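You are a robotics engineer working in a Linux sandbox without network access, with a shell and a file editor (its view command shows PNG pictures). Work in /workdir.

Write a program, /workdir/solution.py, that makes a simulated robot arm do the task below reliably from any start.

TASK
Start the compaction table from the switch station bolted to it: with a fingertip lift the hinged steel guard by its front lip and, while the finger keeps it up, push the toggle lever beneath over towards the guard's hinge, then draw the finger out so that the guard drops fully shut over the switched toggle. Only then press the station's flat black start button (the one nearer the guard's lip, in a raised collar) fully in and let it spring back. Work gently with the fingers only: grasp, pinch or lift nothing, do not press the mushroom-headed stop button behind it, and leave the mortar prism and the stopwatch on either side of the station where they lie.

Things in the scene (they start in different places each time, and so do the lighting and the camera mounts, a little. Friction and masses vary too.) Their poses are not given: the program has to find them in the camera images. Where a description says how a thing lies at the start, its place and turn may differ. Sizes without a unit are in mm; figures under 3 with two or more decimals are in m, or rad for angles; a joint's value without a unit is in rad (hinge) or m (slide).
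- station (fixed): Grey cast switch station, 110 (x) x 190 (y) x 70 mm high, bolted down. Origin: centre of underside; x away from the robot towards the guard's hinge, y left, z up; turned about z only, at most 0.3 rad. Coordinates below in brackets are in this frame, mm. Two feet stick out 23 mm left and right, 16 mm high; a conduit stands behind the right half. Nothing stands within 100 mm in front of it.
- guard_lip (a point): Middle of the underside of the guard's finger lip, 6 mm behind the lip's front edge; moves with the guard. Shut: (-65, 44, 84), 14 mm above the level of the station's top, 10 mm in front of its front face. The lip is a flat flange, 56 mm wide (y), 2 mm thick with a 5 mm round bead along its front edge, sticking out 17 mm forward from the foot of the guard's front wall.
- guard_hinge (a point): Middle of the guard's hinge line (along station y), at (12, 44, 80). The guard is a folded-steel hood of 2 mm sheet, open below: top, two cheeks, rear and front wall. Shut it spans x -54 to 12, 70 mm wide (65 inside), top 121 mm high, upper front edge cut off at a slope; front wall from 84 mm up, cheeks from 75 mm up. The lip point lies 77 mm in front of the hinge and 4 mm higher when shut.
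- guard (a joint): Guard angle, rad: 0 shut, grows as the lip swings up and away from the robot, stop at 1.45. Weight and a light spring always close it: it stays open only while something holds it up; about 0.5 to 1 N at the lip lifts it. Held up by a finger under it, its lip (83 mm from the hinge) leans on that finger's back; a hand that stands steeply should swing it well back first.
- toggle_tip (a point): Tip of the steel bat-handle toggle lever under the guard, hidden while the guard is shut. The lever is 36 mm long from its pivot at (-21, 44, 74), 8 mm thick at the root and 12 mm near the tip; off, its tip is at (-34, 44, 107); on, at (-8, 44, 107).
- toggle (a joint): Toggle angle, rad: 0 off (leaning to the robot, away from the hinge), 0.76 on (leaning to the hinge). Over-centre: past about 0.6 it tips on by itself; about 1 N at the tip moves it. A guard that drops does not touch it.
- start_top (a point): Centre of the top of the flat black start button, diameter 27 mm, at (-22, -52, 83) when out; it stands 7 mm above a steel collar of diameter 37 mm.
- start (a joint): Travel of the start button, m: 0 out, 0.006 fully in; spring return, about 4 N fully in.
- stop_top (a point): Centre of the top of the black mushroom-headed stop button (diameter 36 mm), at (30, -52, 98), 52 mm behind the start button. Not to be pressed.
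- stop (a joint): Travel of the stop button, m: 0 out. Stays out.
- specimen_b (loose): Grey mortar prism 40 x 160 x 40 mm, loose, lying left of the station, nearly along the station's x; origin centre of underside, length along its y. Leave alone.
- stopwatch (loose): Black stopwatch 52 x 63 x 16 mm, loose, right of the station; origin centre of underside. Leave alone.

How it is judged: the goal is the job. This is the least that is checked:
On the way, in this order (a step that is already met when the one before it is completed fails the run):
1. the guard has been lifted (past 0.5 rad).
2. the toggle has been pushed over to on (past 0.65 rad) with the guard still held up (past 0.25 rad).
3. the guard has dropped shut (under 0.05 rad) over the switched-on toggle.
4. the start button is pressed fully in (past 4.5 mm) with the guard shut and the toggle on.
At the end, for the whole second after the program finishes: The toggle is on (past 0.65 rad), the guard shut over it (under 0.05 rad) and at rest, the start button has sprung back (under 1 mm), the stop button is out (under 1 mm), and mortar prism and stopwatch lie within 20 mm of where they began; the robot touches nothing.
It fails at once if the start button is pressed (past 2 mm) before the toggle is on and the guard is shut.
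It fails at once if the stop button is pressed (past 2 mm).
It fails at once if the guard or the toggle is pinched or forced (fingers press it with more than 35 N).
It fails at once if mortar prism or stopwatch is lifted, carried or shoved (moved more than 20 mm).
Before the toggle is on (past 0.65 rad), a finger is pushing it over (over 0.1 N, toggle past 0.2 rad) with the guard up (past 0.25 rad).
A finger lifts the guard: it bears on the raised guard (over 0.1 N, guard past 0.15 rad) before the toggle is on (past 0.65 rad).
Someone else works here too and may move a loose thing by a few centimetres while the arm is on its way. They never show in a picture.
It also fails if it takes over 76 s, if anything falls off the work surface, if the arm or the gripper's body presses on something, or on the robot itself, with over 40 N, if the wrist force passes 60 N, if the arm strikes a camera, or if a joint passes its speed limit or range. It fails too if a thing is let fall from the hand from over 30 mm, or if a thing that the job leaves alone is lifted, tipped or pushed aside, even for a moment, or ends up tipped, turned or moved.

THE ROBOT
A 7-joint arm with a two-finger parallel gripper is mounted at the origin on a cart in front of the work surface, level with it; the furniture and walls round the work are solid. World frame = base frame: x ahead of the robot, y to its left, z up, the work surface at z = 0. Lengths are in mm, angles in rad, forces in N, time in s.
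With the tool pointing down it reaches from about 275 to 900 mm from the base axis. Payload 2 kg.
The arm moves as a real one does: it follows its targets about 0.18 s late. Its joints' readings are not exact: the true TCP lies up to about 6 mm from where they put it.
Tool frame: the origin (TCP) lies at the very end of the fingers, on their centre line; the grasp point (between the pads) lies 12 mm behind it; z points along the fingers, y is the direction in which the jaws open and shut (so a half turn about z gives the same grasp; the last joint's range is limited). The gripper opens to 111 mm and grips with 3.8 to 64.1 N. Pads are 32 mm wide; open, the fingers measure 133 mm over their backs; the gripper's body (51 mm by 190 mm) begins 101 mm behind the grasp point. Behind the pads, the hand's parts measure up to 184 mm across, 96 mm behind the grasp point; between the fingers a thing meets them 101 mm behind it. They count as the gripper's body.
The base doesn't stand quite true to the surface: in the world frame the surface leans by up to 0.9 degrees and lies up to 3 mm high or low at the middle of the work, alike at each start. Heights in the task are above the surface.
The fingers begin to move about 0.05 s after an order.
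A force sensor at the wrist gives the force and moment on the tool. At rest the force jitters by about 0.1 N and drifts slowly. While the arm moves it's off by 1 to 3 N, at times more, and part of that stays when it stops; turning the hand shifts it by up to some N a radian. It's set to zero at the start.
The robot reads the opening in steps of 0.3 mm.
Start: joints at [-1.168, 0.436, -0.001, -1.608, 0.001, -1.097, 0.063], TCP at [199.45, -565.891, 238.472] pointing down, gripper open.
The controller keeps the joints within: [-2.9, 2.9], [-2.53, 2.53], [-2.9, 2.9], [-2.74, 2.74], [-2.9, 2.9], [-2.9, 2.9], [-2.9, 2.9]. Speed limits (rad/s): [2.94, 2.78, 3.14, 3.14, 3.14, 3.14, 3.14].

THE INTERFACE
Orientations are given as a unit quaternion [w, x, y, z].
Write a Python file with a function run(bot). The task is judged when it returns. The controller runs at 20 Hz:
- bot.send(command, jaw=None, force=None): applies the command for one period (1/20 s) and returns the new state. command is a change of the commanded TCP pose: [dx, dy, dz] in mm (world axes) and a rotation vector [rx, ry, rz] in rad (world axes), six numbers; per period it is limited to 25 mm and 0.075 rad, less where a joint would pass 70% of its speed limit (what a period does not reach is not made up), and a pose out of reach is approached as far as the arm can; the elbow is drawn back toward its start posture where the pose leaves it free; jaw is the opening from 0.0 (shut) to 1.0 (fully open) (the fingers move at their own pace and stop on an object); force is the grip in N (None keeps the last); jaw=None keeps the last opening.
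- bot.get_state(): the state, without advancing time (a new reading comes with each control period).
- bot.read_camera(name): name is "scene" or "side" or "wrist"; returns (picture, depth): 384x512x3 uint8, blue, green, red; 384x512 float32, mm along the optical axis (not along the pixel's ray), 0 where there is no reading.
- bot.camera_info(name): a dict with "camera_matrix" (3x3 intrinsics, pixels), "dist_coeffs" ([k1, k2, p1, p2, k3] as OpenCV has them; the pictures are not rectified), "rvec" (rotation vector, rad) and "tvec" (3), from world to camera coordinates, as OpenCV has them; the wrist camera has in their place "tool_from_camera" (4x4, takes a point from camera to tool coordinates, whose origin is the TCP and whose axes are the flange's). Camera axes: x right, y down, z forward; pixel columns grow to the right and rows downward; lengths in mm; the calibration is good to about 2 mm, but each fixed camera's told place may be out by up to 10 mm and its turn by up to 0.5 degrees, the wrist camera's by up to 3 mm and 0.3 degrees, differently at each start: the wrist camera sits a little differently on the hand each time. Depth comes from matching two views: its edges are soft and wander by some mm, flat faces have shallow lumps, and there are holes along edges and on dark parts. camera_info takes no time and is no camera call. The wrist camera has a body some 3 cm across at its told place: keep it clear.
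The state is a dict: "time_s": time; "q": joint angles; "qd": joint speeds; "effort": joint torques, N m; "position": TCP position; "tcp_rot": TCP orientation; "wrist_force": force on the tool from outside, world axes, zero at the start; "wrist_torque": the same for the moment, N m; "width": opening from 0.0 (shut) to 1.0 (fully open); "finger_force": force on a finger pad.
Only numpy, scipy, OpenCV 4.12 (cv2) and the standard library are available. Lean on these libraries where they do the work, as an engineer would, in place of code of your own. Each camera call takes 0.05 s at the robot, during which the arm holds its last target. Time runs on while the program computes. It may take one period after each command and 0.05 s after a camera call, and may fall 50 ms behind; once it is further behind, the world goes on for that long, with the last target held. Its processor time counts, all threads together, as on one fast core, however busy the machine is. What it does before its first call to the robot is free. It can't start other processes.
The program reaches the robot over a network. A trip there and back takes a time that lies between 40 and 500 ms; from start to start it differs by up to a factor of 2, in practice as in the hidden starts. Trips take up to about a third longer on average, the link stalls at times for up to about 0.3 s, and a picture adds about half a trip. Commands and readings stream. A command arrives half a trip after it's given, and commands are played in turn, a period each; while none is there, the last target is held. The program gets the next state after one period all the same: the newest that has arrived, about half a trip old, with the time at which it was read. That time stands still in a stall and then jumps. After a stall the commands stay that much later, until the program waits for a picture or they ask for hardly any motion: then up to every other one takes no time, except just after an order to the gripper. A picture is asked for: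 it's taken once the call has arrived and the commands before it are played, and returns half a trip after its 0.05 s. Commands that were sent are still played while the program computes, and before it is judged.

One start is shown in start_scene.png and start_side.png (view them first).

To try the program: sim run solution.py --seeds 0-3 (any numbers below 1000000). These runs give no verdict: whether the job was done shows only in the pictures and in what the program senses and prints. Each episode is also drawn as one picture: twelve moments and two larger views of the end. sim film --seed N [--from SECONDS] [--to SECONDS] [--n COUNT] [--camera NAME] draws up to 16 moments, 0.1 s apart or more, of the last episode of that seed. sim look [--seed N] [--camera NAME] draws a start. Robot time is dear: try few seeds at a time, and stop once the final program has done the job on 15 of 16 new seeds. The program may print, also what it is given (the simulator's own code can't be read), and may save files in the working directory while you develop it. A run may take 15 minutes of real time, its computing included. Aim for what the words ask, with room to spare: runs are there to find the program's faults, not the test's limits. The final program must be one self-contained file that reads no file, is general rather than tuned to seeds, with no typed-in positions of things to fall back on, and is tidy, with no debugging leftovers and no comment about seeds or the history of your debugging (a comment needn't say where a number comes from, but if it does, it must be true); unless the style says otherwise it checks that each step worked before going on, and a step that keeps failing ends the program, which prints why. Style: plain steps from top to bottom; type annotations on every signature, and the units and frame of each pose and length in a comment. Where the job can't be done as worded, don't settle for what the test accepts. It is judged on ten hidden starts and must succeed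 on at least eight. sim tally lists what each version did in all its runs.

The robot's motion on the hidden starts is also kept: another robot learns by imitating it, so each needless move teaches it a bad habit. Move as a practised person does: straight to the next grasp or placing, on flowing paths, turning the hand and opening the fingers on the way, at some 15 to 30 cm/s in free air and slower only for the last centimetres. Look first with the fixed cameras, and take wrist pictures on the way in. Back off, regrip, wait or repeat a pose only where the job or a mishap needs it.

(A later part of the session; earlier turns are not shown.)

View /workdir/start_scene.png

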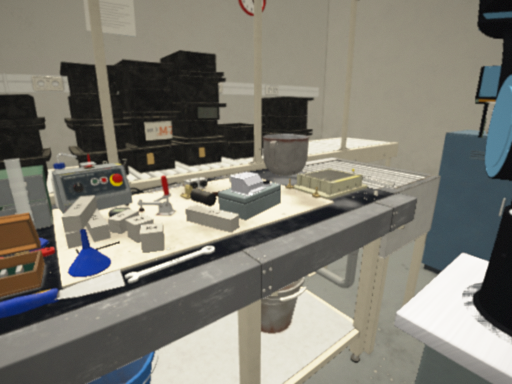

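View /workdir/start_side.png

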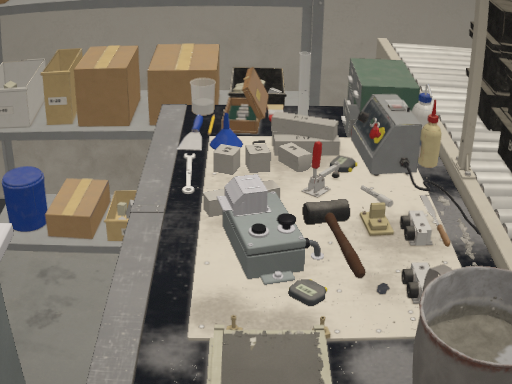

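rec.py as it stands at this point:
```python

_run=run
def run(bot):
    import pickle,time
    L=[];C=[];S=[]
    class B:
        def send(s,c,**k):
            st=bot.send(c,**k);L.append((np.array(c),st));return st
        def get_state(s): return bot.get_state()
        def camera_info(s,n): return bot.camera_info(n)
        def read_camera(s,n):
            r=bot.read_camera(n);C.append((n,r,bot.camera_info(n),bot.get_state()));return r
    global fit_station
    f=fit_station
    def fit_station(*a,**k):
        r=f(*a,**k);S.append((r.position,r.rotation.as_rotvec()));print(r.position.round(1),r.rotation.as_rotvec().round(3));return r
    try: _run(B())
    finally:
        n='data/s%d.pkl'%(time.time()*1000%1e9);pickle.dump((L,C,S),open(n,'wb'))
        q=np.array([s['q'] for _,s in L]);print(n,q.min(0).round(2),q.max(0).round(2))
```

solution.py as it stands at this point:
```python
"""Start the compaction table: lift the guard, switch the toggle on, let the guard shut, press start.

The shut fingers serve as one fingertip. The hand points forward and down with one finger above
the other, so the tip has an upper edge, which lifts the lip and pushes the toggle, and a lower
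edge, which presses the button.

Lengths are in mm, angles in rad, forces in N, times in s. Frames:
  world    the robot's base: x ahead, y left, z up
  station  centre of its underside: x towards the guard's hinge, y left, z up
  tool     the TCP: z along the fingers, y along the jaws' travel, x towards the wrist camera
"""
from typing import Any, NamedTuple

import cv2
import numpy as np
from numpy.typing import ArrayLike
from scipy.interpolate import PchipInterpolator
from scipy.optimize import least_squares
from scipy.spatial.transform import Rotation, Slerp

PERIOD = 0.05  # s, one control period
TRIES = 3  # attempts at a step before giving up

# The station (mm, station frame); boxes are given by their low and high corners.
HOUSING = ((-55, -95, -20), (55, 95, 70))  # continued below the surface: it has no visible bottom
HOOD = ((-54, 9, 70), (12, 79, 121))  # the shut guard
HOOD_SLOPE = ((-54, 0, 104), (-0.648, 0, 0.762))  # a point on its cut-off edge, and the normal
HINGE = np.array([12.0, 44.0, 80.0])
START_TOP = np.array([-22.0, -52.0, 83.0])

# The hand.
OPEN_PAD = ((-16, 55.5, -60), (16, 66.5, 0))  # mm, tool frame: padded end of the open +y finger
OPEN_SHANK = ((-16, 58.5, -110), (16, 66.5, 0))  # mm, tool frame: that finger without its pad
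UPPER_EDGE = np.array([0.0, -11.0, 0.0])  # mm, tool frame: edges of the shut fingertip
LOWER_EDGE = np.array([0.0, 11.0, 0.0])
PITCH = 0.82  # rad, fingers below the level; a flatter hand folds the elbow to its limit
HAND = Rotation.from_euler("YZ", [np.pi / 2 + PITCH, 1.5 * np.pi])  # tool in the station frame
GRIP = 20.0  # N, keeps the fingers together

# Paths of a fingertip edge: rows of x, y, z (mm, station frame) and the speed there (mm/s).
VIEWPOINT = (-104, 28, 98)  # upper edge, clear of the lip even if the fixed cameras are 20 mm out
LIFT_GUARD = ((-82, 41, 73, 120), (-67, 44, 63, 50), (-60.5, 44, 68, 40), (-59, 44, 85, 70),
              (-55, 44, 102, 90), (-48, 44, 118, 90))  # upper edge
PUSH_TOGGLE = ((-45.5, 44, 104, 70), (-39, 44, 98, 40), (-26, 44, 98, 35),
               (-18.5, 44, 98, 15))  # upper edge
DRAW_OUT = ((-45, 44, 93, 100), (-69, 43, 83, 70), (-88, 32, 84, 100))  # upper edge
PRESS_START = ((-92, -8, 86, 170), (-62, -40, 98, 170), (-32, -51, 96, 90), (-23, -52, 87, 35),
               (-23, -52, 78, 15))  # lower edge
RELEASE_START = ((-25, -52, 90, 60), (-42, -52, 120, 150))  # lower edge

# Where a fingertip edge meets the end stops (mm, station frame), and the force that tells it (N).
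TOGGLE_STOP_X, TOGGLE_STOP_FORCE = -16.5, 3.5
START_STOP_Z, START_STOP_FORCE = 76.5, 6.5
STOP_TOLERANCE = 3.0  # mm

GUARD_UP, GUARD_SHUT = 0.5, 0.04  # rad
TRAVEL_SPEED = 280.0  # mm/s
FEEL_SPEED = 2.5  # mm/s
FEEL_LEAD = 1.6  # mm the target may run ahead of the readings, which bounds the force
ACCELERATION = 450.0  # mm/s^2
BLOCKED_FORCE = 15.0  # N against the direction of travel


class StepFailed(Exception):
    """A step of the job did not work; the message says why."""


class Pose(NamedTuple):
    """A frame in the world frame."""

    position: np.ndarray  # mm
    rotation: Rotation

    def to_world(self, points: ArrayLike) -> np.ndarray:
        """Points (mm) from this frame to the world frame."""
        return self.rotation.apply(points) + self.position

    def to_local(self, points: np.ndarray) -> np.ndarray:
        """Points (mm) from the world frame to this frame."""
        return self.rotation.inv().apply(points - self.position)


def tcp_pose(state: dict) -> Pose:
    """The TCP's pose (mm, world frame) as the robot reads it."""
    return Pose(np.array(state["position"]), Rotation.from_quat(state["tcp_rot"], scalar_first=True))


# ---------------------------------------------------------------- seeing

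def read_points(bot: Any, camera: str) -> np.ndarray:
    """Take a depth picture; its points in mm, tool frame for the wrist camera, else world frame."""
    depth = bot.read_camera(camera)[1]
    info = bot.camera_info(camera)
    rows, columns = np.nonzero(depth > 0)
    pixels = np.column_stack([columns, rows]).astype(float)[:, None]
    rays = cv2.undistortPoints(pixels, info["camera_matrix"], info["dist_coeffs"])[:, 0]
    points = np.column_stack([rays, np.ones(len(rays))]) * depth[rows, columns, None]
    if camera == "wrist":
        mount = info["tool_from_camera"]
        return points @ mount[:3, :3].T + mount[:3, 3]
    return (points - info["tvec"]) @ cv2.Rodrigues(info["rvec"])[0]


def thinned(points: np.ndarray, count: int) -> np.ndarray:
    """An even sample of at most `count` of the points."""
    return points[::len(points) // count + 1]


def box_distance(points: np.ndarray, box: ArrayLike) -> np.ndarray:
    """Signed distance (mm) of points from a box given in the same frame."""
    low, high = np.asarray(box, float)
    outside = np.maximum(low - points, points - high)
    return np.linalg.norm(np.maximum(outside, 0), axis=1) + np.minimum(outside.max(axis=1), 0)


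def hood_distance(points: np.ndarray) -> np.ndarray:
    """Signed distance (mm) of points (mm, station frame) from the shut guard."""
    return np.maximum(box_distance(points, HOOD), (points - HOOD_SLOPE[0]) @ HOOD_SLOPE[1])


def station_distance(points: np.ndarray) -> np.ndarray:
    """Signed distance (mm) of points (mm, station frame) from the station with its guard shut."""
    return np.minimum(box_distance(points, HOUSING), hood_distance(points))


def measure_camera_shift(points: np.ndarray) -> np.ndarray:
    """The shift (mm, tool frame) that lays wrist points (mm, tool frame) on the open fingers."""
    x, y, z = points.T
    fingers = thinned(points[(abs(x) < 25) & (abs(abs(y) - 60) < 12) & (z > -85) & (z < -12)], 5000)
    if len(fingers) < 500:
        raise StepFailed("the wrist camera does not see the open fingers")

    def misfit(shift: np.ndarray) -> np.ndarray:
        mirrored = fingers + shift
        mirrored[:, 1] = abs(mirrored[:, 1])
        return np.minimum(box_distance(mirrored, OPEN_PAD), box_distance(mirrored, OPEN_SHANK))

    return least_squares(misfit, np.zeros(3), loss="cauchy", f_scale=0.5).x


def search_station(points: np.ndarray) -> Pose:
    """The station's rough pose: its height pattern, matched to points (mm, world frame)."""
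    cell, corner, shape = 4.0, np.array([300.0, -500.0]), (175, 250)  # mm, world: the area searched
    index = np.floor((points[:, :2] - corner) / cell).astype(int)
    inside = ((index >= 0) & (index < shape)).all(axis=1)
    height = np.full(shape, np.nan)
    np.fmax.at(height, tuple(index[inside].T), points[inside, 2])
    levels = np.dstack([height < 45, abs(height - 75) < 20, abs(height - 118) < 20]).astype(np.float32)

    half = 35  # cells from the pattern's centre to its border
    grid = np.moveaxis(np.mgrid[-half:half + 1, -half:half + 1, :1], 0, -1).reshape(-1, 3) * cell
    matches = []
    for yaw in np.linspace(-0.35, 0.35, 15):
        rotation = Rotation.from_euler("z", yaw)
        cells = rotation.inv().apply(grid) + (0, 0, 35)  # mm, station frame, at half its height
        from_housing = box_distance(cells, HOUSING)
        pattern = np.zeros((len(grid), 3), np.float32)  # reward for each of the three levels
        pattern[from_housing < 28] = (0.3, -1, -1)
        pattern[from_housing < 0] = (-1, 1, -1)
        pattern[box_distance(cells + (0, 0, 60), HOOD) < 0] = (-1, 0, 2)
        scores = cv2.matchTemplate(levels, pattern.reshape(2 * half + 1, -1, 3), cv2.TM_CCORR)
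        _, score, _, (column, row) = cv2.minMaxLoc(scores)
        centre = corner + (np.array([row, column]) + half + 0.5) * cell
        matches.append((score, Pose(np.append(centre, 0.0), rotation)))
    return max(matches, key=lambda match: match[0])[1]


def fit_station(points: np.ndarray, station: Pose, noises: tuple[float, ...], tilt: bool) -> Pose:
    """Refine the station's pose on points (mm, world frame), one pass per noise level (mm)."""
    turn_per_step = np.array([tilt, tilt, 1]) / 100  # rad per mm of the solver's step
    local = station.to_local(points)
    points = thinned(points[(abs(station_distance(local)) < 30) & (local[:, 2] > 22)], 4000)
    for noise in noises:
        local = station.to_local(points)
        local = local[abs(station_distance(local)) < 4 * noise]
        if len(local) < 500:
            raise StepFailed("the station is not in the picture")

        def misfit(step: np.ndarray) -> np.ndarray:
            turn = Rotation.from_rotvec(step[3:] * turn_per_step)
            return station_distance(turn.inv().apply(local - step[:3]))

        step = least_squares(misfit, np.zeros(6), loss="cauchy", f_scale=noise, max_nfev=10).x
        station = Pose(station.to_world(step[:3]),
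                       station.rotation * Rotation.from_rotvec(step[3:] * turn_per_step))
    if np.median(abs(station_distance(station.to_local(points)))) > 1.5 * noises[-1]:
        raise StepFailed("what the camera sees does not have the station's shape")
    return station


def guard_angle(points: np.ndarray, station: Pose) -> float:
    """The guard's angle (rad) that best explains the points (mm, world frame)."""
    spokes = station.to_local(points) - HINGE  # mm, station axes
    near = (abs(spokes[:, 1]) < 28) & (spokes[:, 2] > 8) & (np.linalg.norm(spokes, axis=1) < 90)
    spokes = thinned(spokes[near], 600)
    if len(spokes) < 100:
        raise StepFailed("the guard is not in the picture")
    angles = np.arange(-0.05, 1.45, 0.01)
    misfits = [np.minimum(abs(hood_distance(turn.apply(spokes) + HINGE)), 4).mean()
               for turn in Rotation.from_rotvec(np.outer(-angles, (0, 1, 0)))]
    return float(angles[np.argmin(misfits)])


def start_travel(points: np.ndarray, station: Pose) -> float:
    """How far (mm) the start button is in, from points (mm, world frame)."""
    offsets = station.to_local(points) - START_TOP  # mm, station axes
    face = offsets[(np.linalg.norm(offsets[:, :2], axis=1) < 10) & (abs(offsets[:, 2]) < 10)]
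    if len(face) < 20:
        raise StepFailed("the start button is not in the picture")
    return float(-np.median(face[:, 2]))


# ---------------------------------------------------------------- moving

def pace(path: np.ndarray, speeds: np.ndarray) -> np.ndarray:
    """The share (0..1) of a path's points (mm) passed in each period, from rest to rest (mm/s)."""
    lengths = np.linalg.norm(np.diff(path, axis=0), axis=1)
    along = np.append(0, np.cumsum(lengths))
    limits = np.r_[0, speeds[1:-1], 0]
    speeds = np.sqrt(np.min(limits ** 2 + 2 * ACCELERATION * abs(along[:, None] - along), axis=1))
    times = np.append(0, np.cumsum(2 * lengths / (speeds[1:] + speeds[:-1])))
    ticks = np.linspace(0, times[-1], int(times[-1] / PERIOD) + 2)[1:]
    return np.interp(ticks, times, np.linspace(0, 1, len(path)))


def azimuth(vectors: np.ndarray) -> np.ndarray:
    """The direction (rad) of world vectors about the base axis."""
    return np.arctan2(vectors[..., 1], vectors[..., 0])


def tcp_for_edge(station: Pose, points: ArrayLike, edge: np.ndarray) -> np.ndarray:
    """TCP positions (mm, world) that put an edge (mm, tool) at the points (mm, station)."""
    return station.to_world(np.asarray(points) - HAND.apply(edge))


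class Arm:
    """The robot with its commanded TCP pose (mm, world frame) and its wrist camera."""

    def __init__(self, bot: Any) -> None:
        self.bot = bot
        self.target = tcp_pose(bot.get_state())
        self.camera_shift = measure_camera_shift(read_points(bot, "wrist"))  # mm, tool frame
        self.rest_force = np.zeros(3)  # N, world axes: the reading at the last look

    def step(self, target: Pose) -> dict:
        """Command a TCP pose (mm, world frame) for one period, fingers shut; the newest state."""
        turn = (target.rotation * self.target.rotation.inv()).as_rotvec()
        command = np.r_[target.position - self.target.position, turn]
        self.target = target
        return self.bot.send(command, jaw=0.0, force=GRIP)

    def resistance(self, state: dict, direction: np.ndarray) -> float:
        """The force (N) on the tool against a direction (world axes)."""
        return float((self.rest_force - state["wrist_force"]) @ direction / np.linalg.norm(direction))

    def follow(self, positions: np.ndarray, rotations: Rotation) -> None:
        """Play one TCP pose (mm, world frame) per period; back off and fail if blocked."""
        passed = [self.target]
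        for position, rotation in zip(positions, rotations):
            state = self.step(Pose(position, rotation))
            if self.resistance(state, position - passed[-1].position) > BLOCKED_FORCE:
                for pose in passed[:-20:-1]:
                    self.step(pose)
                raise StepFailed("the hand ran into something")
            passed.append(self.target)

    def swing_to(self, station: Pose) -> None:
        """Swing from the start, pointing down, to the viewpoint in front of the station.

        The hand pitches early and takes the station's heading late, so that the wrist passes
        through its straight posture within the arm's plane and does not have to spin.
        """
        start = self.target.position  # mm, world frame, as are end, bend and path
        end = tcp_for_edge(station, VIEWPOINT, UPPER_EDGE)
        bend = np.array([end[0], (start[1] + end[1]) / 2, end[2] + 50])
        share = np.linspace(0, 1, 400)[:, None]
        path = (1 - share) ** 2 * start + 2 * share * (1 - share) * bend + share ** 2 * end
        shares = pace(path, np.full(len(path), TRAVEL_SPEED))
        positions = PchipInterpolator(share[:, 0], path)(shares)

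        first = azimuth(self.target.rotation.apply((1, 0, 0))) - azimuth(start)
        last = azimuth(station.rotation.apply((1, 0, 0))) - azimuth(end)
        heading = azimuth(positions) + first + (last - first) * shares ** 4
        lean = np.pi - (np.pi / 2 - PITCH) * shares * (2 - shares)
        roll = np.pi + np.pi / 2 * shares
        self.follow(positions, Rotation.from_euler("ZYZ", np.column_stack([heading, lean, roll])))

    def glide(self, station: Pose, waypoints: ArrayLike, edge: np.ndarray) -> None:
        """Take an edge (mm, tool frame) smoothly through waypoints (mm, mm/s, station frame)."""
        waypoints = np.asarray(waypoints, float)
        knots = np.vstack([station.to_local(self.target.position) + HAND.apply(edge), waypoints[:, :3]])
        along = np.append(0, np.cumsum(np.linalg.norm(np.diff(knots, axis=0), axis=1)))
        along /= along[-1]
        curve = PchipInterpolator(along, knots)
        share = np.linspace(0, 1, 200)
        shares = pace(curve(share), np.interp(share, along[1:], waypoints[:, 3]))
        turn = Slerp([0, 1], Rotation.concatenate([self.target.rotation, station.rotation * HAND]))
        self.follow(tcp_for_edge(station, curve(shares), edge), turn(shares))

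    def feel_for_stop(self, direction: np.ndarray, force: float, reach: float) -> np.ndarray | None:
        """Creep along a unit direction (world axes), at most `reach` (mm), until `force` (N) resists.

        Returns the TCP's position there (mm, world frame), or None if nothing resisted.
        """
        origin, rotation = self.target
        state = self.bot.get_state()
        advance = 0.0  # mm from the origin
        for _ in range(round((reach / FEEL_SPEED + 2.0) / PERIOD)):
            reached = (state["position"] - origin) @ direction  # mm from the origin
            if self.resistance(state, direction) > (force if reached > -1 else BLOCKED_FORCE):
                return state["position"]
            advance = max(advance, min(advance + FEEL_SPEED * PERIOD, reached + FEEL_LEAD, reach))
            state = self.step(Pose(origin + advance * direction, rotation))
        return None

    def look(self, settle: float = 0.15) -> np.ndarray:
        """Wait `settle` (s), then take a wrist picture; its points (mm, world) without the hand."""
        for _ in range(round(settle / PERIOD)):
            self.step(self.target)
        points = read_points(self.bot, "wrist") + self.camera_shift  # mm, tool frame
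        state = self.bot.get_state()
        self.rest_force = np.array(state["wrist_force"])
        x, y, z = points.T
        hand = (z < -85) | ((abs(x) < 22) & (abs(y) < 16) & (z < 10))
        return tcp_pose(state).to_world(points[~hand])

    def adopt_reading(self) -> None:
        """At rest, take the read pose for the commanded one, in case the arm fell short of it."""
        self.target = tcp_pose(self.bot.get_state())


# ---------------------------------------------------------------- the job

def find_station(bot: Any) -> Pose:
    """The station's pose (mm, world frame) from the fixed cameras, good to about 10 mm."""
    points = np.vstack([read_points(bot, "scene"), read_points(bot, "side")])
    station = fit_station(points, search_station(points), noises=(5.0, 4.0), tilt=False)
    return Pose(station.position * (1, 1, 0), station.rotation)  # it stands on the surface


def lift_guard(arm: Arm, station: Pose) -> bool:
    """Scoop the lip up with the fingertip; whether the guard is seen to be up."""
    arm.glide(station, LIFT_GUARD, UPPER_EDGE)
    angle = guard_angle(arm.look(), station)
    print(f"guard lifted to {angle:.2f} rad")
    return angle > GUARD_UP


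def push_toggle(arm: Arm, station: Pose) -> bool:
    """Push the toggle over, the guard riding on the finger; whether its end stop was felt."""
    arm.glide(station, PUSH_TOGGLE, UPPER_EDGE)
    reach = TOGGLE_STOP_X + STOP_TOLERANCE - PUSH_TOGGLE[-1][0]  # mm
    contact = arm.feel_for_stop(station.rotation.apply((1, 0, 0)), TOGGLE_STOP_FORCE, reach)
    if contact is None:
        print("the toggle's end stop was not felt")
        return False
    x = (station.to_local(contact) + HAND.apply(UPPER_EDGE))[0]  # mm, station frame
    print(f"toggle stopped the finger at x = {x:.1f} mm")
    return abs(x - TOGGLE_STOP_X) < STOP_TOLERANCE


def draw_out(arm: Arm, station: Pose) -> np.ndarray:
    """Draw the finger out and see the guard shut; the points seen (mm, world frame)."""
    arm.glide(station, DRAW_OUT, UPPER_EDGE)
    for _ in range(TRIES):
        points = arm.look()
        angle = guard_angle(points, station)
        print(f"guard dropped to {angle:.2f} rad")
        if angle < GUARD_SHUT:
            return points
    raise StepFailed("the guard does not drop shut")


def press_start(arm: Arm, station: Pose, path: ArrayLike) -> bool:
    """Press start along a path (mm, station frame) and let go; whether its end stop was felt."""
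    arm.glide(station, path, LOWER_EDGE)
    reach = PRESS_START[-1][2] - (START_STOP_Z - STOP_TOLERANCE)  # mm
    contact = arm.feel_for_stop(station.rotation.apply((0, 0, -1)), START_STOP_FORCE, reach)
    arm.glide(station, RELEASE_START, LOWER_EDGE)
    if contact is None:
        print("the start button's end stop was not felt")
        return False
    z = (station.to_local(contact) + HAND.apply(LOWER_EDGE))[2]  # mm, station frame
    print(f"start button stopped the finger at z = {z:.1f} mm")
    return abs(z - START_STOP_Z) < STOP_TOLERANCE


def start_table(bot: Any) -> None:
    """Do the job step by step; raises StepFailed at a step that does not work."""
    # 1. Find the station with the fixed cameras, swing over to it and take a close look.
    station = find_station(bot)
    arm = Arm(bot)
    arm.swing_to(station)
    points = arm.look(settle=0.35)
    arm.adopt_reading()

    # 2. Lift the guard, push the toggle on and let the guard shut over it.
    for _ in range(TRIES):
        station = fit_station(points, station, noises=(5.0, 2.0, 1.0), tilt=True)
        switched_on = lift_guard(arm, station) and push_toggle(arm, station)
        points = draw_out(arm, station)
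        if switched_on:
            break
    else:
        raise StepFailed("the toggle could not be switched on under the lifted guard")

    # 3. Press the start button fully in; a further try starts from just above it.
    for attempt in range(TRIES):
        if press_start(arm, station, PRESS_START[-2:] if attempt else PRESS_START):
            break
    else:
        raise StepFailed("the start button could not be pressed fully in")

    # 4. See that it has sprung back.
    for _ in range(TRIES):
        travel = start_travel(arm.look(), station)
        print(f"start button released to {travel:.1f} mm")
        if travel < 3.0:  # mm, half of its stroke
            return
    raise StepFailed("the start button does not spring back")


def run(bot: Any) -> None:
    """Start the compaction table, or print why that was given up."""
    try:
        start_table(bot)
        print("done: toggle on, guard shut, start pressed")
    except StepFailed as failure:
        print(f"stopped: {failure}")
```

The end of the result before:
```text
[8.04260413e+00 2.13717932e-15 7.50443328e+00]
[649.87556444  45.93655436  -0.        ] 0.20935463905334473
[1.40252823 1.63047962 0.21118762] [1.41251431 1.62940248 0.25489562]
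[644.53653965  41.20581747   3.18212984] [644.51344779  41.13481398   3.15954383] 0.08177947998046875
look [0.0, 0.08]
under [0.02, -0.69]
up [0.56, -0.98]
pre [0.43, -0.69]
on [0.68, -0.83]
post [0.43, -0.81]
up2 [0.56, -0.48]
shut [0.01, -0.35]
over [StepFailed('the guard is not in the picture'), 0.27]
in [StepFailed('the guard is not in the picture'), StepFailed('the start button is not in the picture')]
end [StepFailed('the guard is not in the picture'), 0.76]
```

```bash
cd /workdir; sed -i 's/(-48, 44, 118, 90))/(-46, 44, 121, 90))/; s/((-45.5, 44, 104, 70)/((-44.5, 44, 104, 70)/' solution.py; cat solution.py rec.py > dev.py; sim run dev.py --seeds 0,2,3,4
```

```text
seed 0: ran (14.96 s, 0.28 s of it while the program computed)
  peaks (forces smoothed over 0.04 s; joint_speed as a share of its limit): {'wrist_N': 11.03, 'joint_speed': 0.34}
  printed:
    [650.7  60.9   5.1] [ 0.     0.    -0.313]
    [649.7  52.9   4. ] [-0.018 -0.007 -0.312]
    guard lifted to 0.63 rad
    toggle stopped the finger at x = -17.0 mm
    guard dropped to 0.05 rad
    guard dropped to 0.04 rad
    guard dropped to 0.04 rad
    stopped: the guard does not drop shut
    data/s213442236.pkl [-1.17  0.21 -0.77 -2.41 -0.08 -1.1   0.06] [ 1.14  0.93 -0.   -1.61  1.15  0.43  2.19]
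seed 2: ran (17.32 s, 0.3 s of it while the program computed)
  peaks (forces smoothed over 0.04 s; joint_speed as a share of its limit): {'wrist_N': 14.03, 'joint_speed': 0.33}
  printed:
    [652.3  66.4   8.7] [ 0.     0.    -0.115]
    [649.5  53.5   2.3] [-0.014  0.003 -0.16 ]
    guard lifted to 0.60 rad
    toggle stopped the finger at x = -16.7 mm
    guard dropped to 0.04 rad
    guard dropped to 0.03 rad
    start button stopped the finger at z = 76.8 mm
    start button released to 0.4 mm
    done: toggle on, guard shut, start pressed
    data/s213443542.pkl [-1.17  0.21 -0.53 -2.46 -0.07 -1.1   0.06] [ 0.9   0.76 -0.   -1.61  0.74  0.53  1.88]
seed 3: ran (17.68 s, 0.31 s of it while the program computed)
  peaks (forces smoothed over 0.04 s; joint_speed as a share of its limit): {'wrist_N': 13.61, 'joint_speed': 0.3}
  printed:
    [645.   47.8  -4. ] [0.    0.    0.049]
    [637.6  40.6   3.1] [-0.015 -0.     0.051]
    guard lifted to 0.58 rad
    toggle stopped the finger at x = -16.6 mm
    guard dropped to 0.02 rad
    start button stopped the finger at z = 75.5 mm
    start button released to 1.4 mm
    done: toggle on, guard shut, start pressed
    data/s213442989.pkl [-1.17  0.22 -0.23 -2.53 -0.06 -1.1   0.06] [ 0.44  0.61  0.13 -1.61  0.39  0.67  1.63]
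seed 4: ran (17.88 s, 0.28 s of it while the program computed)
  peaks (forces smoothed over 0.04 s; joint_speed as a share of its limit): {'wrist_N': 14.85, 'joint_speed': 0.3}
  printed:
    [643.   92.6   4.4] [0.    0.    0.263]
    [641.6  92.6   1.9] [-0.018  0.002  0.272]
    guard lifted to 0.58 rad
    toggle stopped the finger at x = -16.1 mm
    guard dropped to 0.02 rad
    start button stopped the finger at z = 75.8 mm
    start button released to 0.6 mm
    done: toggle on, guard shut, start pressed
    data/s213444167.pkl [-1.17  0.21 -0.21 -2.58 -0.2  -1.1   0.06] [ 0.24  0.58  0.27 -1.61  0.16  0.68  1.54]
seed 0 drawn, picture: /workdir/pics/film_11_0.png
seed 2 drawn, picture: /workdir/pics/film_11_2.png
seed 3 drawn, picture: /workdir/pics/film_11_3.png
seed 4 drawn, picture: /workdir/pics/film_11_4.png
4 run
```

```bash
cd /workdir; cat > an.py <<'E'
import solution as s,pickle,glob,numpy as np,sys
from scipy.spatial.transform import Rotation as Ro
np.set_printoptions(suppress=True,precision=2,linewidth=200)
class B:
    def read_camera(b,n): return b.p[1]
    def camera_info(b,n): return b.p[2]
    def get_state(b): return b.p[3]
    def send(b,*a,**k): pass
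for f in sorted(glob.glob('data/s*.pkl'))[-int(sys.argv[1]):]:
    L,C,S=pickle.load(open(f,'rb'));b=B();b.p=C[2];a=s.Arm(b);st=s.Pose(S[1][0],Ro.from_rotvec(S[1][1]));print(f,a.camera_shift)
    for c in C[3:]:
        b.p=c;P=a.look()
        try:
            s2=s.fit_station(P,st,(2.,1.),True);print('  %.2f'%c[3]['time_s'],st.to_local(s2.to_world([-50,44,90]))-[-50,44,90],(st.rotation.inv()*s2.rotation).as_rotvec()*57.3,c[3]['q'],'qd %.3f'%abs(c[3]['qd']).max(),end=' ')
            print('%.2f %.2f'%(s.guard_angle(P,st),s.guard_angle(P,s2)))
        except s.StepFailed as e: print('  ',e)
L,C,S=pickle.load(open('data/s213442236.pkl','rb'))
for c,x in L[:180:5]: print('%.2f'%x['time_s'],x['q'],x['position'],x['wrist_force'])
E
python3 an.py 4
```

View /workdir/pics/film_11_0.png

```text
data/s213442236.pkl [ 1.99 -1.32  0.45]
  5.66 [-0.01  0.01 -0.06] [-0.02 -0.04  0.04] [ 1.    0.72 -0.55 -2.16  1.12  0.28  1.38] qd 0.104 0.00 0.00
  7.99 [ 0.44 -0.4   2.59] [ 0.37  0.17 -0.07] [ 1.08  0.86 -0.77 -2.05  0.68  0.09  1.84] qd 0.073 0.63 0.56
  12.41 [-0.83 -0.82  1.54] [-0.03 -0.08 -0.  ] [ 1.14  0.92 -0.73 -2.18  0.44  0.23  2.19] qd 0.012 0.05 0.00
  12.97 [-0.29 -0.32  1.35] [-0.01 -0.02  0.04] [ 1.14  0.92 -0.73 -2.18  0.44  0.24  2.19] qd 0.006 0.04 0.00
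  13.54 [-0.18 -0.68  1.37] [-0.04 -0.2   0.03] [ 1.14  0.92 -0.73 -2.18  0.44  0.24  2.19] qd 0.007 0.04 0.00
data/s213442989.pkl [ 0.1  -0.51  1.09]
  5.11 [ 0.04 -0.02  0.03] [-0.01  0.03  0.  ] [ 0.26  0.48  0.07 -2.52  0.37  0.63  1.45] qd 0.066 0.00 0.00
  7.36 [-0.28 -1.32  0.8 ] [ 0.33  0.09 -0.09] [ 0.43  0.49 -0.14 -2.35  0.33  0.44  1.5 ] qd 0.025 0.58 0.57
  11.78 [-0.7  -1.28  0.65] [-0.04 -0.03  0.04] [ 0.42  0.57 -0.12 -2.48  0.23  0.65  1.62] qd 0.010 0.02 0.00
  16.30 [-2.47 -0.11 -0.91] [0.1  0.36 0.21] [ 0.03  0.42  0.03 -2.37  0.06  0.4   1.5 ] qd 0.007    the guard is not in the picture
data/s213443542.pkl [ 2.54 -0.74 -0.92]
  5.09 [ 0.02  0.01 -0.05] [-0.01 -0.04 -0.05] [ 0.64  0.56 -0.18 -2.35  0.71  0.5   1.45] qd 0.107 0.00 0.00
  7.28 [ 0.07 -1.41  1.65] [ 0.21  0.09 -0.11] [ 0.87  0.67 -0.53 -2.16  0.59  0.26  1.65] qd 0.064 0.60 0.56
  11.47 [-0.46 -1.07  1.44] [ 0.05 -0.19 -0.02] [ 0.9   0.74 -0.49 -2.29  0.45  0.42  1.88] qd 0.011 0.04 0.00
  11.91 [ 0.1  -0.44  1.2 ] [ 0.01 -0.   -0.02] [ 0.9   0.74 -0.49 -2.29  0.45  0.42  1.88] qd 0.008 0.03 0.00
  15.94 [-2.32 -0.88 -0.07] [0.04 0.09 0.19] [ 0.54  0.56 -0.39 -2.25  0.32  0.33  1.66] qd 0.013    the guard is not in the picture
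data/s213444167.pkl [-0.58 -0.44 -2.15]
  5.12 [-0.04 -0.05  0.02] [ 0.02 -0.02  0.02] [ 0.04  0.46  0.23 -2.58  0.1   0.64  1.4 ] qd 0.035 -0.01 0.00
  7.42 [-0.14 -1.08  1.01] [ 0.41  0.2  -0.09] [ 0.21  0.44  0.09 -2.41  0.13  0.46  1.43] qd 0.016 0.58 0.56
  11.88 [-0.36 -0.26  0.86] [-0.03 -0.01 -0.08] [ 0.19  0.53  0.07 -2.52  0.05  0.66  1.48] qd 0.011 0.02 0.00
  16.50 [-1.79  0.53  0.01] [0.37 0.26 0.15] [-0.19  0.41  0.28 -2.37 -0.12  0.36  1.45] qd 0.009    the guard is not in the picture
1.38 [-1.17  0.44 -0.   -1.61  0.   -1.1   0.06] [ 199.35 -565.46  238.16] [-0.04 -0.02  0.01]
1.63 [-1.17  0.44 -0.   -1.61  0.   -1.1   0.06] [ 199.35 -565.46  238.16] [-0.02 -0.05  0.1 ]
1.89 [-1.16  0.43 -0.   -1.63  0.   -1.08  0.07] [ 203.35 -562.16  236.74] [ 0.47 -0.34  0.19]
2.13 [-1.11  0.39 -0.01 -1.7   0.   -1.    0.12] [ 222.75 -542.94  231.55] [-1.06 -0.26  0.75]
2.39 [-1.    0.33 -0.03 -1.83 -0.   -0.85  0.22] [ 262.09 -502.74  220.84] [-0.89 -1.21 -0.86]
2.63 [-0.87  0.27 -0.04 -1.98 -0.01 -0.67  0.34] [ 305.56 -454.45  208.68] [-0.03 -0.46 -0.25]
2.88 [-0.72  0.23 -0.06 -2.11 -0.03 -0.49  0.49] [ 348.35 -402.21  195.32] [ 0.24 -1.72  0.15]
3.14 [-0.54  0.21 -0.1  -2.22 -0.07 -0.31  0.66] [ 389.76 -346.26  181.68] [ 0.02  0.14 -0.31]
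3.39 [-0.31  0.24 -0.2  -2.3  -0.08 -0.13  0.83] [ 427.3  -289.44  169.47] [-1.11 -0.89  0.45]
3.63 [-0.08  0.29 -0.29 -2.35  0.    0.03  0.92] [ 460.37 -230.41  155.95] [-1.31 -0.34 -2.69]
3.89 [ 0.09  0.34 -0.3  -2.39  0.15  0.18  0.97] [ 490.4  -167.78  143.03] [ 0.77 -0.25 -1.44]
4.13 [ 0.21  0.39 -0.27 -2.41  0.3   0.3   1.04] [ 514.03 -107.47  131.37] [ 0.21 -3.79 -0.53]
4.38 [ 0.35  0.45 -0.23 -2.4   0.48  0.39  1.12] [531.93 -43.27 118.92] [-2.24  1.46 -0.17]
4.64 [ 0.54  0.51 -0.24 -2.35  0.71  0.43  1.21] [545.5   26.11 106.8 ] [ 2.11  0.37 -0.14]
4.89 [ 0.74  0.59 -0.33 -2.26  0.96  0.4   1.26] [550.94  82.6   97.65] [ 0.88 -0.35  1.14]
5.14 [ 0.9   0.66 -0.43 -2.19  1.13  0.34  1.28] [551.6  114.88  92.62] [-1.25 -0.53 -1.81]
5.88 [ 1.    0.72 -0.55 -2.16  1.11  0.27  1.39] [552.76 121.4   90.78] [ 0.69 -0.47  0.58]
6.12 [ 1.01  0.73 -0.55 -2.16  1.1   0.27  1.4 ] [553.33 121.5   90.94] [ 0.23 -0.1   0.5 ]
6.38 [ 1.    0.76 -0.55 -2.15  1.03  0.27  1.48] [562.57 122.78  81.28] [ 0.59 -0.46  0.45]
6.62 [ 0.96  0.81 -0.53 -2.12  0.95  0.28  1.56] [581.15 121.07  64.02] [0.39 0.   0.11]
6.88 [ 0.96  0.84 -0.55 -2.1   0.88  0.27  1.63] [594.72 117.99  60.58] [ 1.02 -0.43  0.94]
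7.12 [ 0.99  0.85 -0.61 -2.08  0.84  0.23  1.69] [598.25 117.87  71.32] [-0.2  -0.06  0.47]
7.38 [ 1.04  0.86 -0.67 -2.07  0.79  0.17  1.74] [600.61 117.96  87.35] [ 0.67 -0.31 -0.3 ]
8.04 [ 1.08  0.86 -0.77 -2.05  0.67  0.09  1.85] [611.78 114.67 116.15] [-0.21 -0.13  0.27]
8.29 [ 1.08  0.86 -0.77 -2.05  0.67  0.09  1.85] [611.83 114.63 116.28] [ 0.71 -0.05 -0.14]
8.54 [ 1.08  0.86 -0.76 -2.05  0.65  0.11  1.88] [611.94 114.62 111.94] [ 0.06 -0.03  0.54]
8.79 [ 1.05  0.88 -0.72 -2.06  0.61  0.14  1.92] [614.54 112.63  96.36] [0.7  0.33 0.06]
9.04 [ 1.03  0.89 -0.71 -2.05  0.57  0.15  1.95] [623.04 109.05  93.61] [-1.88 -0.54  1.12]
9.29 [ 1.01  0.89 -0.71 -2.04  0.54  0.15  1.98] [631.89 107.61  94.03] [-0.43 -0.23  0.59]
9.54 [ 1.    0.9  -0.71 -2.03  0.51  0.15  2.  ] [636.99 105.92  93.7 ] [ 0.22 -0.14 -0.13]
9.79 [ 1.    0.9  -0.71 -2.03  0.49  0.15  2.02] [637.82 106.25  92.9 ] [-0.32 -0.12  0.3 ]
10.04 [ 1.    0.9  -0.71 -2.03  0.47  0.15  2.04] [638.24 105.72  93.35] [0.1  0.14 0.27]
10.28 [ 1.    0.9  -0.72 -2.03  0.45  0.15  2.06] [638.57 105.32  93.46] [-0.07 -0.1   0.47]
10.54 [ 1.    0.91 -0.72 -2.03  0.44  0.15  2.07] [639.02 105.07  93.37] [-1.03  0.46  0.89]
10.79 [ 1.    0.91 -0.72 -2.03  0.43  0.15  2.09] [639.33 104.95  93.24] [-4.95  1.8   2.85]
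11.04 [ 1.    0.91 -0.72 -2.03  0.41  0.15  2.1 ] [639.53 104.86  93.11] [-8.56  3.62  5.89]
```

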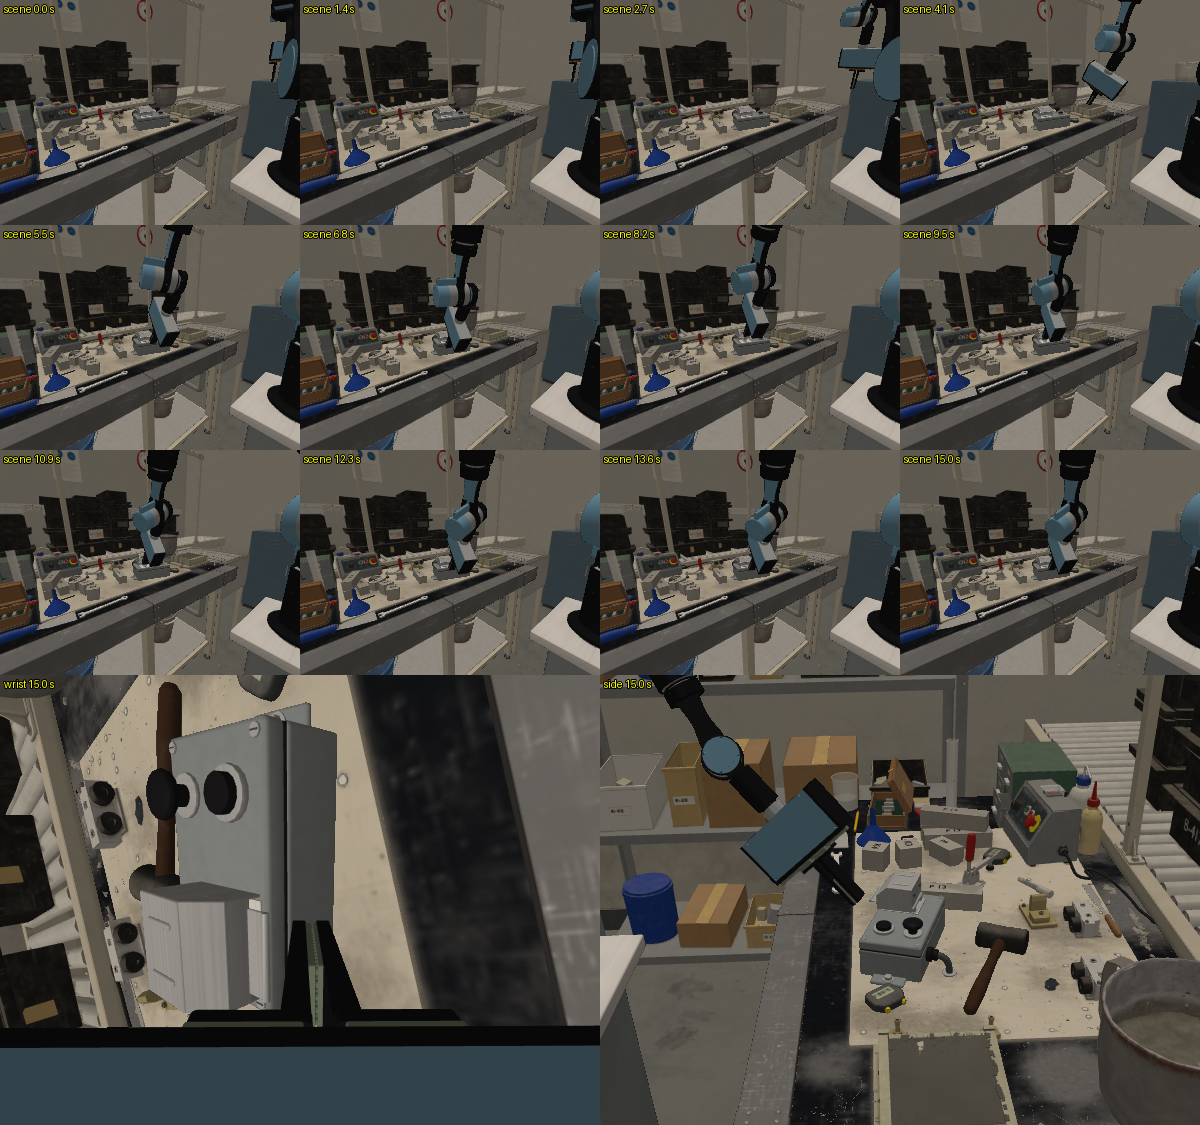

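```bash
cd /workdir; python3 - <<'E'
s=open('solution.py').read()
def rep(a,b):
    global s
    assert s.count(a)==1,a
    s=s.replace(a,b)
rep('''def guard_angle(points: np.ndarray, station: Pose) -> float:
    """The guard's angle (rad) that best explains the points (mm, world frame)."""
    spokes = station.to_local(points) - HINGE''','''def guard_angle(points: np.ndarray) -> float:
    """The guard's angle (rad) that best explains the points (mm, station frame)."""
    spokes = points - HINGE''')
rep('''def start_travel(points: np.ndarray, station: Pose) -> float:
    """How far (mm) the start button is in, from points (mm, world frame)."""
    offsets = station.to_local(points) - START_TOP''','''def start_travel(points: np.ndarray) -> float:
    """How far (mm) the start button is in, from points (mm, station frame)."""
    offsets = points - START_TOP''')
rep("np.arange(-0.05, 1.45, 0.01)","np.arange(0, 1.45, 0.01)")
rep('''    if np.median(abs(station_distance(station.to_local(points)))) > 1.5 * noises[-1]:''','''    if np.mean(abs(station_distance(station.to_local(points))) < 2 * noises[-1]) < 0.4:''')
rep("def look(self, settle: float = 0.15)","def look(self, settle: float)")
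rep("(-18.5, 44, 98, 15)","(-17.8, 44, 98, 15)")
rep("(-23, -52, 78, 15)","(-23, -52, 77.6, 15)")
rep("GUARD_UP, GUARD_SHUT = 0.5, 0.04  # rad\n","GUARD_UP, GUARD_SHUT = 0.5, 0.04  # rad\nSTART_OUT = 1.5  # mm of travel below which the camera takes the button for sprung back\n")
i=s.index("def lift_guard");j=s.index("def run(")
s=s[:i]+'''def survey(arm: Arm, station: Pose, settle: float = 0.15) -> tuple[Pose, np.ndarray]:
    """Look after `settle` (s); the station's pose (mm, world) and the points (mm, station frame).

    The pose is fitted afresh each time, because the error of the arm's readings changes as it moves.
    """
    points = arm.look(settle)
    station = fit_station(points, station, noises=(5.0, 2.0, 1.0), tilt=True)
    return station, station.to_local(points)


def lift_guard(arm: Arm, station: Pose) -> tuple[Pose, bool]:
    """Scoop the lip up; the station's pose (mm, world frame) and whether the guard is up."""
    arm.glide(station, LIFT_GUARD, UPPER_EDGE)
    station, points = survey(arm, station)
    angle = guard_angle(points)
    print(f"guard lifted to {angle:.2f} rad")
    return station, angle > GUARD_UP


def push_toggle(arm: Arm, station: Pose) -> bool:
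    """Push the toggle over, the guard riding on the finger; whether its end stop was felt."""
    arm.glide(station, PUSH_TOGGLE, UPPER_EDGE)
    reach = TOGGLE_STOP_X + STOP_TOLERANCE - PUSH_TOGGLE[-1][0]  # mm
    contact = arm.feel_for_stop(station.rotation.apply((1, 0, 0)), TOGGLE_STOP_FORCE, reach)
    if contact is None:
        print("the toggle's end stop was not felt")
        return False
    x = (station.to_local(contact) + HAND.apply(UPPER_EDGE))[0]  # mm, station frame
    print(f"toggle stopped the finger at x = {x:.1f} mm")
    return abs(x - TOGGLE_STOP_X) < STOP_TOLERANCE


def draw_out(arm: Arm, station: Pose, path: ArrayLike) -> Pose:
    """Leave along a path (mm, station frame), see the guard shut; the station's pose (mm, world)."""
    arm.glide(station, path, UPPER_EDGE)
    for _ in range(TRIES):
        station, points = survey(arm, station)
        angle = guard_angle(points)
        print(f"guard dropped to {angle:.2f} rad")
        if angle < GUARD_SHUT:
            return station
    raise StepFailed("the guard does not drop shut")


def press_start(arm: Arm, station: Pose, path: ArrayLike) -> bool:
    """Press start along a path (mm, station frame) and let go; whether its end stop was felt."""
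    arm.glide(station, path, LOWER_EDGE)
    reach = PRESS_START[-1][2] - (START_STOP_Z - STOP_TOLERANCE)  # mm
    contact = arm.feel_for_stop(station.rotation.apply((0, 0, -1)), START_STOP_FORCE, reach)
    arm.glide(station, RELEASE_START, LOWER_EDGE)
    if contact is None:
        print("the start button's end stop was not felt")
        return False
    z = (station.to_local(contact) + HAND.apply(LOWER_EDGE))[2]  # mm, station frame
    print(f"start button stopped the finger at z = {z:.1f} mm")
    return abs(z - START_STOP_Z) < STOP_TOLERANCE


def start_table(bot: Any) -> None:
    """Do the job step by step; raises StepFailed at a step that does not work."""
    # 1. Find the station with the fixed cameras, swing over to it and take a close look.
    station = find_station(bot)  # mm, world frame
    arm = Arm(bot)
    arm.swing_to(station)
    station, _ = survey(arm, station, settle=0.35)
    arm.adopt_reading()

    # 2. Lift the guard, push the toggle on and let the guard shut over it.
    #    If the lip was missed, the finger is above the guard and goes straight back.
    for _ in range(TRIES):
        station, lifted = lift_guard(arm, station)
        switched_on = lifted and push_toggle(arm, station)
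        station = draw_out(arm, station, DRAW_OUT if lifted else DRAW_OUT[-1:])
        if switched_on:
            break
    else:
        raise StepFailed("the toggle could not be switched on under the lifted guard")

    # 3. Press the start button fully in; a further try starts from just above it.
    for attempt in range(TRIES):
        if press_start(arm, station, PRESS_START[-2:] if attempt else PRESS_START):
            break
    else:
        raise StepFailed("the start button could not be pressed fully in")

    # 4. See that it has sprung back.
    for _ in range(TRIES):
        station, points = survey(arm, station)
        travel = start_travel(points)
        print(f"start button released to {travel:.1f} mm")
        if travel < START_OUT:
            return
    raise StepFailed("the start button does not spring back")


'''+s[j:]
open('solution.py','w').write(s)
E
sed -i 's/print(r.position.round(1),r.rotation.as_rotvec().round(3));//' rec.py
cat solution.py rec.py > dev.py; sim run dev.py --seeds 0,5,6,7
cat > an.py <<'E'
import solution as s,pickle,glob,numpy as np,sys
from scipy.spatial.transform import Rotation as Ro
np.set_printoptions(suppress=True,precision=2,linewidth=200)
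class B:
    def read_camera(b,n): return b.p[1]
    def camera_info(b,n): return b.p[2]
    def get_state(b): return b.p[3]
    def send(b,*a,**k): pass
for f in sorted(glob.glob('data/s*.pkl'))[-int(sys.argv[1]):]:
    L,C,S=pickle.load(open(f,'rb'));b=B();b.p=C[2];a=s.Arm(b);print(f,a.camera_shift,S[0][0]-S[1][0],S[1])
    for c,p in zip(C[3:],S[1:]):
        b.p=c;st=s.Pose(p[0],Ro.from_rotvec(p[1]));Q=st.to_local(a.look(0));d=abs(s.station_distance(Q));d=d[(d<30)&(Q[:,2]>22)]
        print('  %.2f'%c[3]['time_s'],st.to_world([-30,44,90]),p[1]*57.3,'inl %.2f'%np.mean(d<2))
st=s.Pose(S[2][0],Ro.from_rotvec(S[2][1]))
for c,x in L[75::3]: print('%.2f'%x['time_s'],st.to_local(x['position'])+s.HAND.apply(s.UPPER_EDGE),st.rotation.inv().apply(x['wrist_force']),'%.0f'%(np.linalg.norm(c[:3])*20))
E
python3 an.py 4
```

```text
seed 0: ran (19.16 s, 0.5 s of it while the program computed)
  peaks (forces smoothed over 0.04 s; joint_speed as a share of its limit): {'wrist_N': 11.08, 'joint_speed': 0.34}
  printed:
    guard lifted to 0.56 rad
    toggle stopped the finger at x = -16.9 mm
    guard dropped to 0.00 rad
    start button stopped the finger at z = 74.2 mm
    start button released to 0.1 mm
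    done: toggle on, guard shut, start pressed
    data/s213535550.pkl [-1.17  0.21 -0.77 -2.41 -0.08 -1.1   0.06] [ 1.14  0.92 -0.   -1.61  1.15  0.43  2.18]
seed 5: ran (18.92 s, 0.49 s of it while the program computed)
  peaks (forces smoothed over 0.04 s; joint_speed as a share of its limit): {'wrist_N': 14.28, 'joint_speed': 0.35}
  printed:
    guard lifted to 0.56 rad
    toggle stopped the finger at x = -16.0 mm
    guard dropped to 0.00 rad
    start button stopped the finger at z = 75.0 mm
    start button released to -0.0 mm
    done: toggle on, guard shut, start pressed
    data/s213536354.pkl [-1.17  0.2  -0.54 -2.46 -0.09 -1.1   0.06] [ 0.96  0.75 -0.   -1.61  0.81  0.51  1.88]
seed 6: ran (17.87 s, 0.53 s of it while the program computed)
  peaks (forces smoothed over 0.04 s; joint_speed as a share of its limit): {'wrist_N': 11.45, 'joint_speed': 0.3}
  printed:
    guard lifted to 0.55 rad
    toggle stopped the finger at x = -15.6 mm
    guard dropped to 0.00 rad
    start button stopped the finger at z = 74.9 mm
    start button released to -0.0 mm
    done: toggle on, guard shut, start pressed
    data/s213536108.pkl [-1.17  0.22 -0.24 -2.48 -0.06 -1.1   0.06] [ 0.57  0.63  0.07 -1.61  0.48  0.62  1.67]
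seed 7: ran (17.76 s, 0.45 s of it while the program computed)
  peaks (forces smoothed over 0.04 s; joint_speed as a share of its limit): {'wrist_N': 12.82, 'joint_speed': 0.3}
  printed:
    guard lifted to 0.57 rad
    toggle stopped the finger at x = -15.9 mm
    guard dropped to 0.00 rad
    start button stopped the finger at z = 75.9 mm
    start button released to 0.1 mm
    done: toggle on, guard shut, start pressed
    data/s213536095.pkl [-1.17  0.22 -0.23 -2.55 -0.05 -1.1   0.06] [ 0.44  0.61  0.12 -1.61  0.41  0.66  1.63]
seed 0 drawn, picture: /workdir/pics/film_15_0.png
seed 5 drawn, picture: /workdir/pics/film_15_5.png
seed 6 drawn, picture: /workdir/pics/film_15_6.png
seed 7 drawn, picture: /workdir/pics/film_15_7.png
4 run
data/s213535550.pkl [ 1.99 -1.32  0.45] [0.97 8.06 1.04] (array([649.72,  52.87,   4.05]), array([-0.02, -0.01, -0.31]))
  5.66 [634.32 105.65  93.01] [ -1.04  -0.38 -17.86] inl 0.84
  7.98 [634.71 105.21  95.45] [ -0.7   -0.26 -18.02] inl 0.68
  12.18 [633.1  105.12  94.51] [ -1.06  -0.52 -17.83] inl 0.84
  17.67 [631.98 104.65  92.73] [ -0.93  -0.12 -17.94] inl 0.80
data/s213536095.pkl [0.54 0.5  0.37] [-2.66  5.54  5.4 ] (array([640.19,  25.7 ,   2.52]), array([-0.01,  0.  ,  0.01]))
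  4.92 [609.82  70.66  91.92] [-0.86  0.12  0.72] inl 0.84
  7.17 [609.36  69.13  92.87] [-0.63  0.3   0.68] inl 0.68
  11.91 [609.56  69.8   92.29] [-0.86  0.04  0.58] inl 0.83
  16.31 [607.38  70.58  90.97] [-0.85  0.57  0.64] inl 0.78
data/s213536108.pkl [ 0.2  -1.24  2.65] [11.83 12.58  6.28] (array([649.87,  54.95,   2.77]), array([-0.02,  0.  ,  0.01]))
  5.04 [619.35 100.26  91.94] [-1.07  0.01  0.69] inl 0.83
  7.19 [619.75  99.46  93.85] [-0.61  0.03  0.46] inl 0.68
  11.63 [619.18  99.05  92.87] [-1.03  0.01  0.63] inl 0.84
  16.43 [617.61 100.32  91.51] [-0.88  0.22  0.58] inl 0.77
data/s213536354.pkl [-1.98 -1.08 -1.08] [9.6  3.73 8.94] (array([642.4 ,  94.76,   2.25]), array([-0.02,  0.  , -0.09]))
  5.59 [616.81 142.84  91.53] [-0.99  0.14 -5.21] inl 0.83
  7.88 [617.02 142.07  94.11] [-0.48  0.05 -5.39] inl 0.67
  12.29 [616.22 141.8   92.9 ] [-0.94  0.09 -5.25] inl 0.83
  17.44 [614.89 142.56  91.57] [-0.76  0.32 -5.21] inl 0.77
5.04 [-94.44  21.77  97.08] [ 0.33  1.89 -1.06] 0
5.70 [-94.89  32.44  93.88] [-0.01 -0.33 -0.45] 11
5.85 [-94.6   32.37  94.13] [ 0.09 -0.51  0.12] 75
6.00 [-94.31  32.35  94.23] [-0.14 -0.48 -0.13] 117
6.15 [-93.4   33.99  91.21] [-0.64 -0.01  0.02] 84
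6.30 [-88.95  38.66  81.1 ] [-1.9   0.04 -0.68] 48
6.45 [-80.73  43.09  67.94] [-0.4  -0.02 -1.45] 41
6.60 [-70.94  43.8   61.59] [-0.32  0.76 -0.97] 49
6.75 [-63.57  43.    63.16] [ 0.12 -1.44 -0.31] 62
6.90 [-60.68  43.79  67.93] [-0.23  0.1  -1.33] 76
7.05 [-60.3   44.68  74.73] [-0.43 -0.26 -0.9 ] 88
7.20 [-59.03  45.    84.41] [-1.92 -0.08 -0.54] 75
7.35 [-56.06  45.34  95.76] [-0.61 -0.41 -0.33] 11
7.50 [-51.41  45.72 107.71] [ 0.96 -0.27 -0.37] 0
8.10 [-46.15  45.21 118.38] [-0.86  0.44 -0.55] 52
8.25 [-46.06  45.23 118.51] [-0.87  0.29 -0.43] 67
8.40 [-45.22  45.51 117.81] [-0.81 -0.09 -0.28] 44
8.55 [-45.02  45.73 110.19] [-0.59  1.36 -0.25] 37
8.70 [-42.61  44.14 100.99] [ 0.15 -0.4  -0.83] 35
8.85 [-37.67  42.69  97.78] [-1.18 -0.31 -0.16] 30
9.00 [-31.48  43.79  98.64] [-2.29 -0.98  0.38] 21
9.15 [-26.29  44.75  98.65] [-1.51 -0.22  0.86] 10
9.30 [-22.13  45.13  98.23] [-1.14 -0.3   0.23] 0
9.45 [-19.34  45.41  97.81] [-1.21  0.18 -0.27] 0
9.60 [-17.91  44.78  98.02] [-0.7  -0.03  0.11] 2
9.75 [-17.45  43.94  98.13] [-0.65  0.18 -0.34] 2
9.90 [-17.4   43.98  98.13] [-0.84 -0.02 -0.07] 3
10.05 [-17.21  44.15  98.08] [-0.86 -0.31 -0.01] 2
10.20 [-16.8   44.37  98.11] [-0.78 -0.15 -0.39] 2
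10.35 [-16.44  44.45  98.1 ] [-1.12 -0.01 -0.19] 2
10.50 [-16.23  44.42  97.99] [-2.02  0.26  0.27] 3
10.65 [-16.04  44.39  97.89] [-3.97  0.35  1.21] 2
10.80 [-15.86  44.37  97.8 ] [-6.4   0.47  3.1 ] 56
10.95 [-15.74  44.35  97.72] [-8.61  0.76  5.09] 100
11.10 [-16.4   44.54  98.05] [-0.16 -0.24 -0.6 ] 98
11.25 [-24.57  44.4   96.64] [-0.05  0.77 -0.6 ] 84
11.40 [-39.02  44.31  93.66] [-0.83  0.31 -1.09] 71
11.55 [-51.57  44.49  90.68] [-0.35 -0.38  0.02] 86
11.70 [-63.17  44.1   85.43] [-0.28  0.1   0.16] 33
11.85 [-74.04  40.84  82.94] [-0.08 -0.53  0.38] 0
12.46 [-87.52  32.69  84.36] [-0.17 -0.01 -0.32] 30
12.61 [-87.68  32.68  84.31] [-0.21  0.05 -0.41] 97
12.76 [-87.99  32.39  84.19] [ 0.07  0.54 -0.39] 161
12.91 [-87.59  26.41  86.12] [-0.36  0.54 -1.39] 166
13.06 [-83.9   12.22  92.16] [-0.91  0.96 -0.35] 166
13.21 [-75.37  -7.56 100.67] [-1.37  0.26 -2.19] 137
13.36 [-62.98 -26.23 108.23] [-0.98  0.75 -0.36] 95
13.51 [-44.63 -40.48 112.74] [-0.16 -1.38  0.6 ] 55
13.66 [-26.77 -49.55 113.13] [-0.32 -0.93 -0.26] 31
13.81 [-13.92 -52.46 110.37] [ 0.31 -0.66 -0.11] 23
13.96 [ -9.55 -51.8  102.75] [ 0.12  0.19 -0.02] 17
14.11 [ -8.43 -51.3   97.74] [-0.94  0.14 -0.19] 0
14.26 [ -7.36 -51.03  95.14] [-1.28  0.04  0.61] 0
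14.41 [ -6.94 -51.1   93.33] [-1.87  1.02  1.82] 0
14.56 [ -6.97 -51.15  92.16] [-1.74  2.03  2.58] 3
14.71 [ -6.93 -51.29  92.01] [-1.17  2.27  2.2 ] 3
14.86 [ -6.86 -51.6   92.32] [-0.94  2.19  2.02] 3
15.01 [ -6.88 -51.6   92.03] [-0.68  2.7   2.78] 3
15.16 [ -6.9  -51.6   91.64] [-0.62  2.85  2.85] 3
15.31 [ -6.91 -51.6   91.27] [-0.34  3.08  2.76] 3
15.46 [ -6.92 -51.61  90.91] [-0.08  3.49  3.06] 2
15.61 [ -6.94 -51.66  90.52] [0.04 3.59 3.07] 3
15.76 [ -6.96 -51.71  90.14] [0.2  3.89 3.19] 3
15.91 [ -6.97 -51.71  89.76] [0.27 4.04 3.82] 3
16.06 [ -6.88 -51.68  89.59] [-1.8   4.37  7.26] 2
16.21 [ -6.83 -51.66  89.45] [-3.6   4.6   9.87] 54
16.36 [ -6.79 -51.65  89.32] [-5.49  5.02 12.6 ] 59
16.51 [ -7.4  -51.95  90.  ] [2.58 1.71 2.89] 73
16.66 [ -9.57 -53.64  95.02] [0.1  0.17 0.53] 107
16.81 [-11.21 -53.38 104.41] [-1.86 -0.57  0.68] 55
16.96 [-14.03 -52.22 115.99] [0.08 0.26 0.19] 0
```

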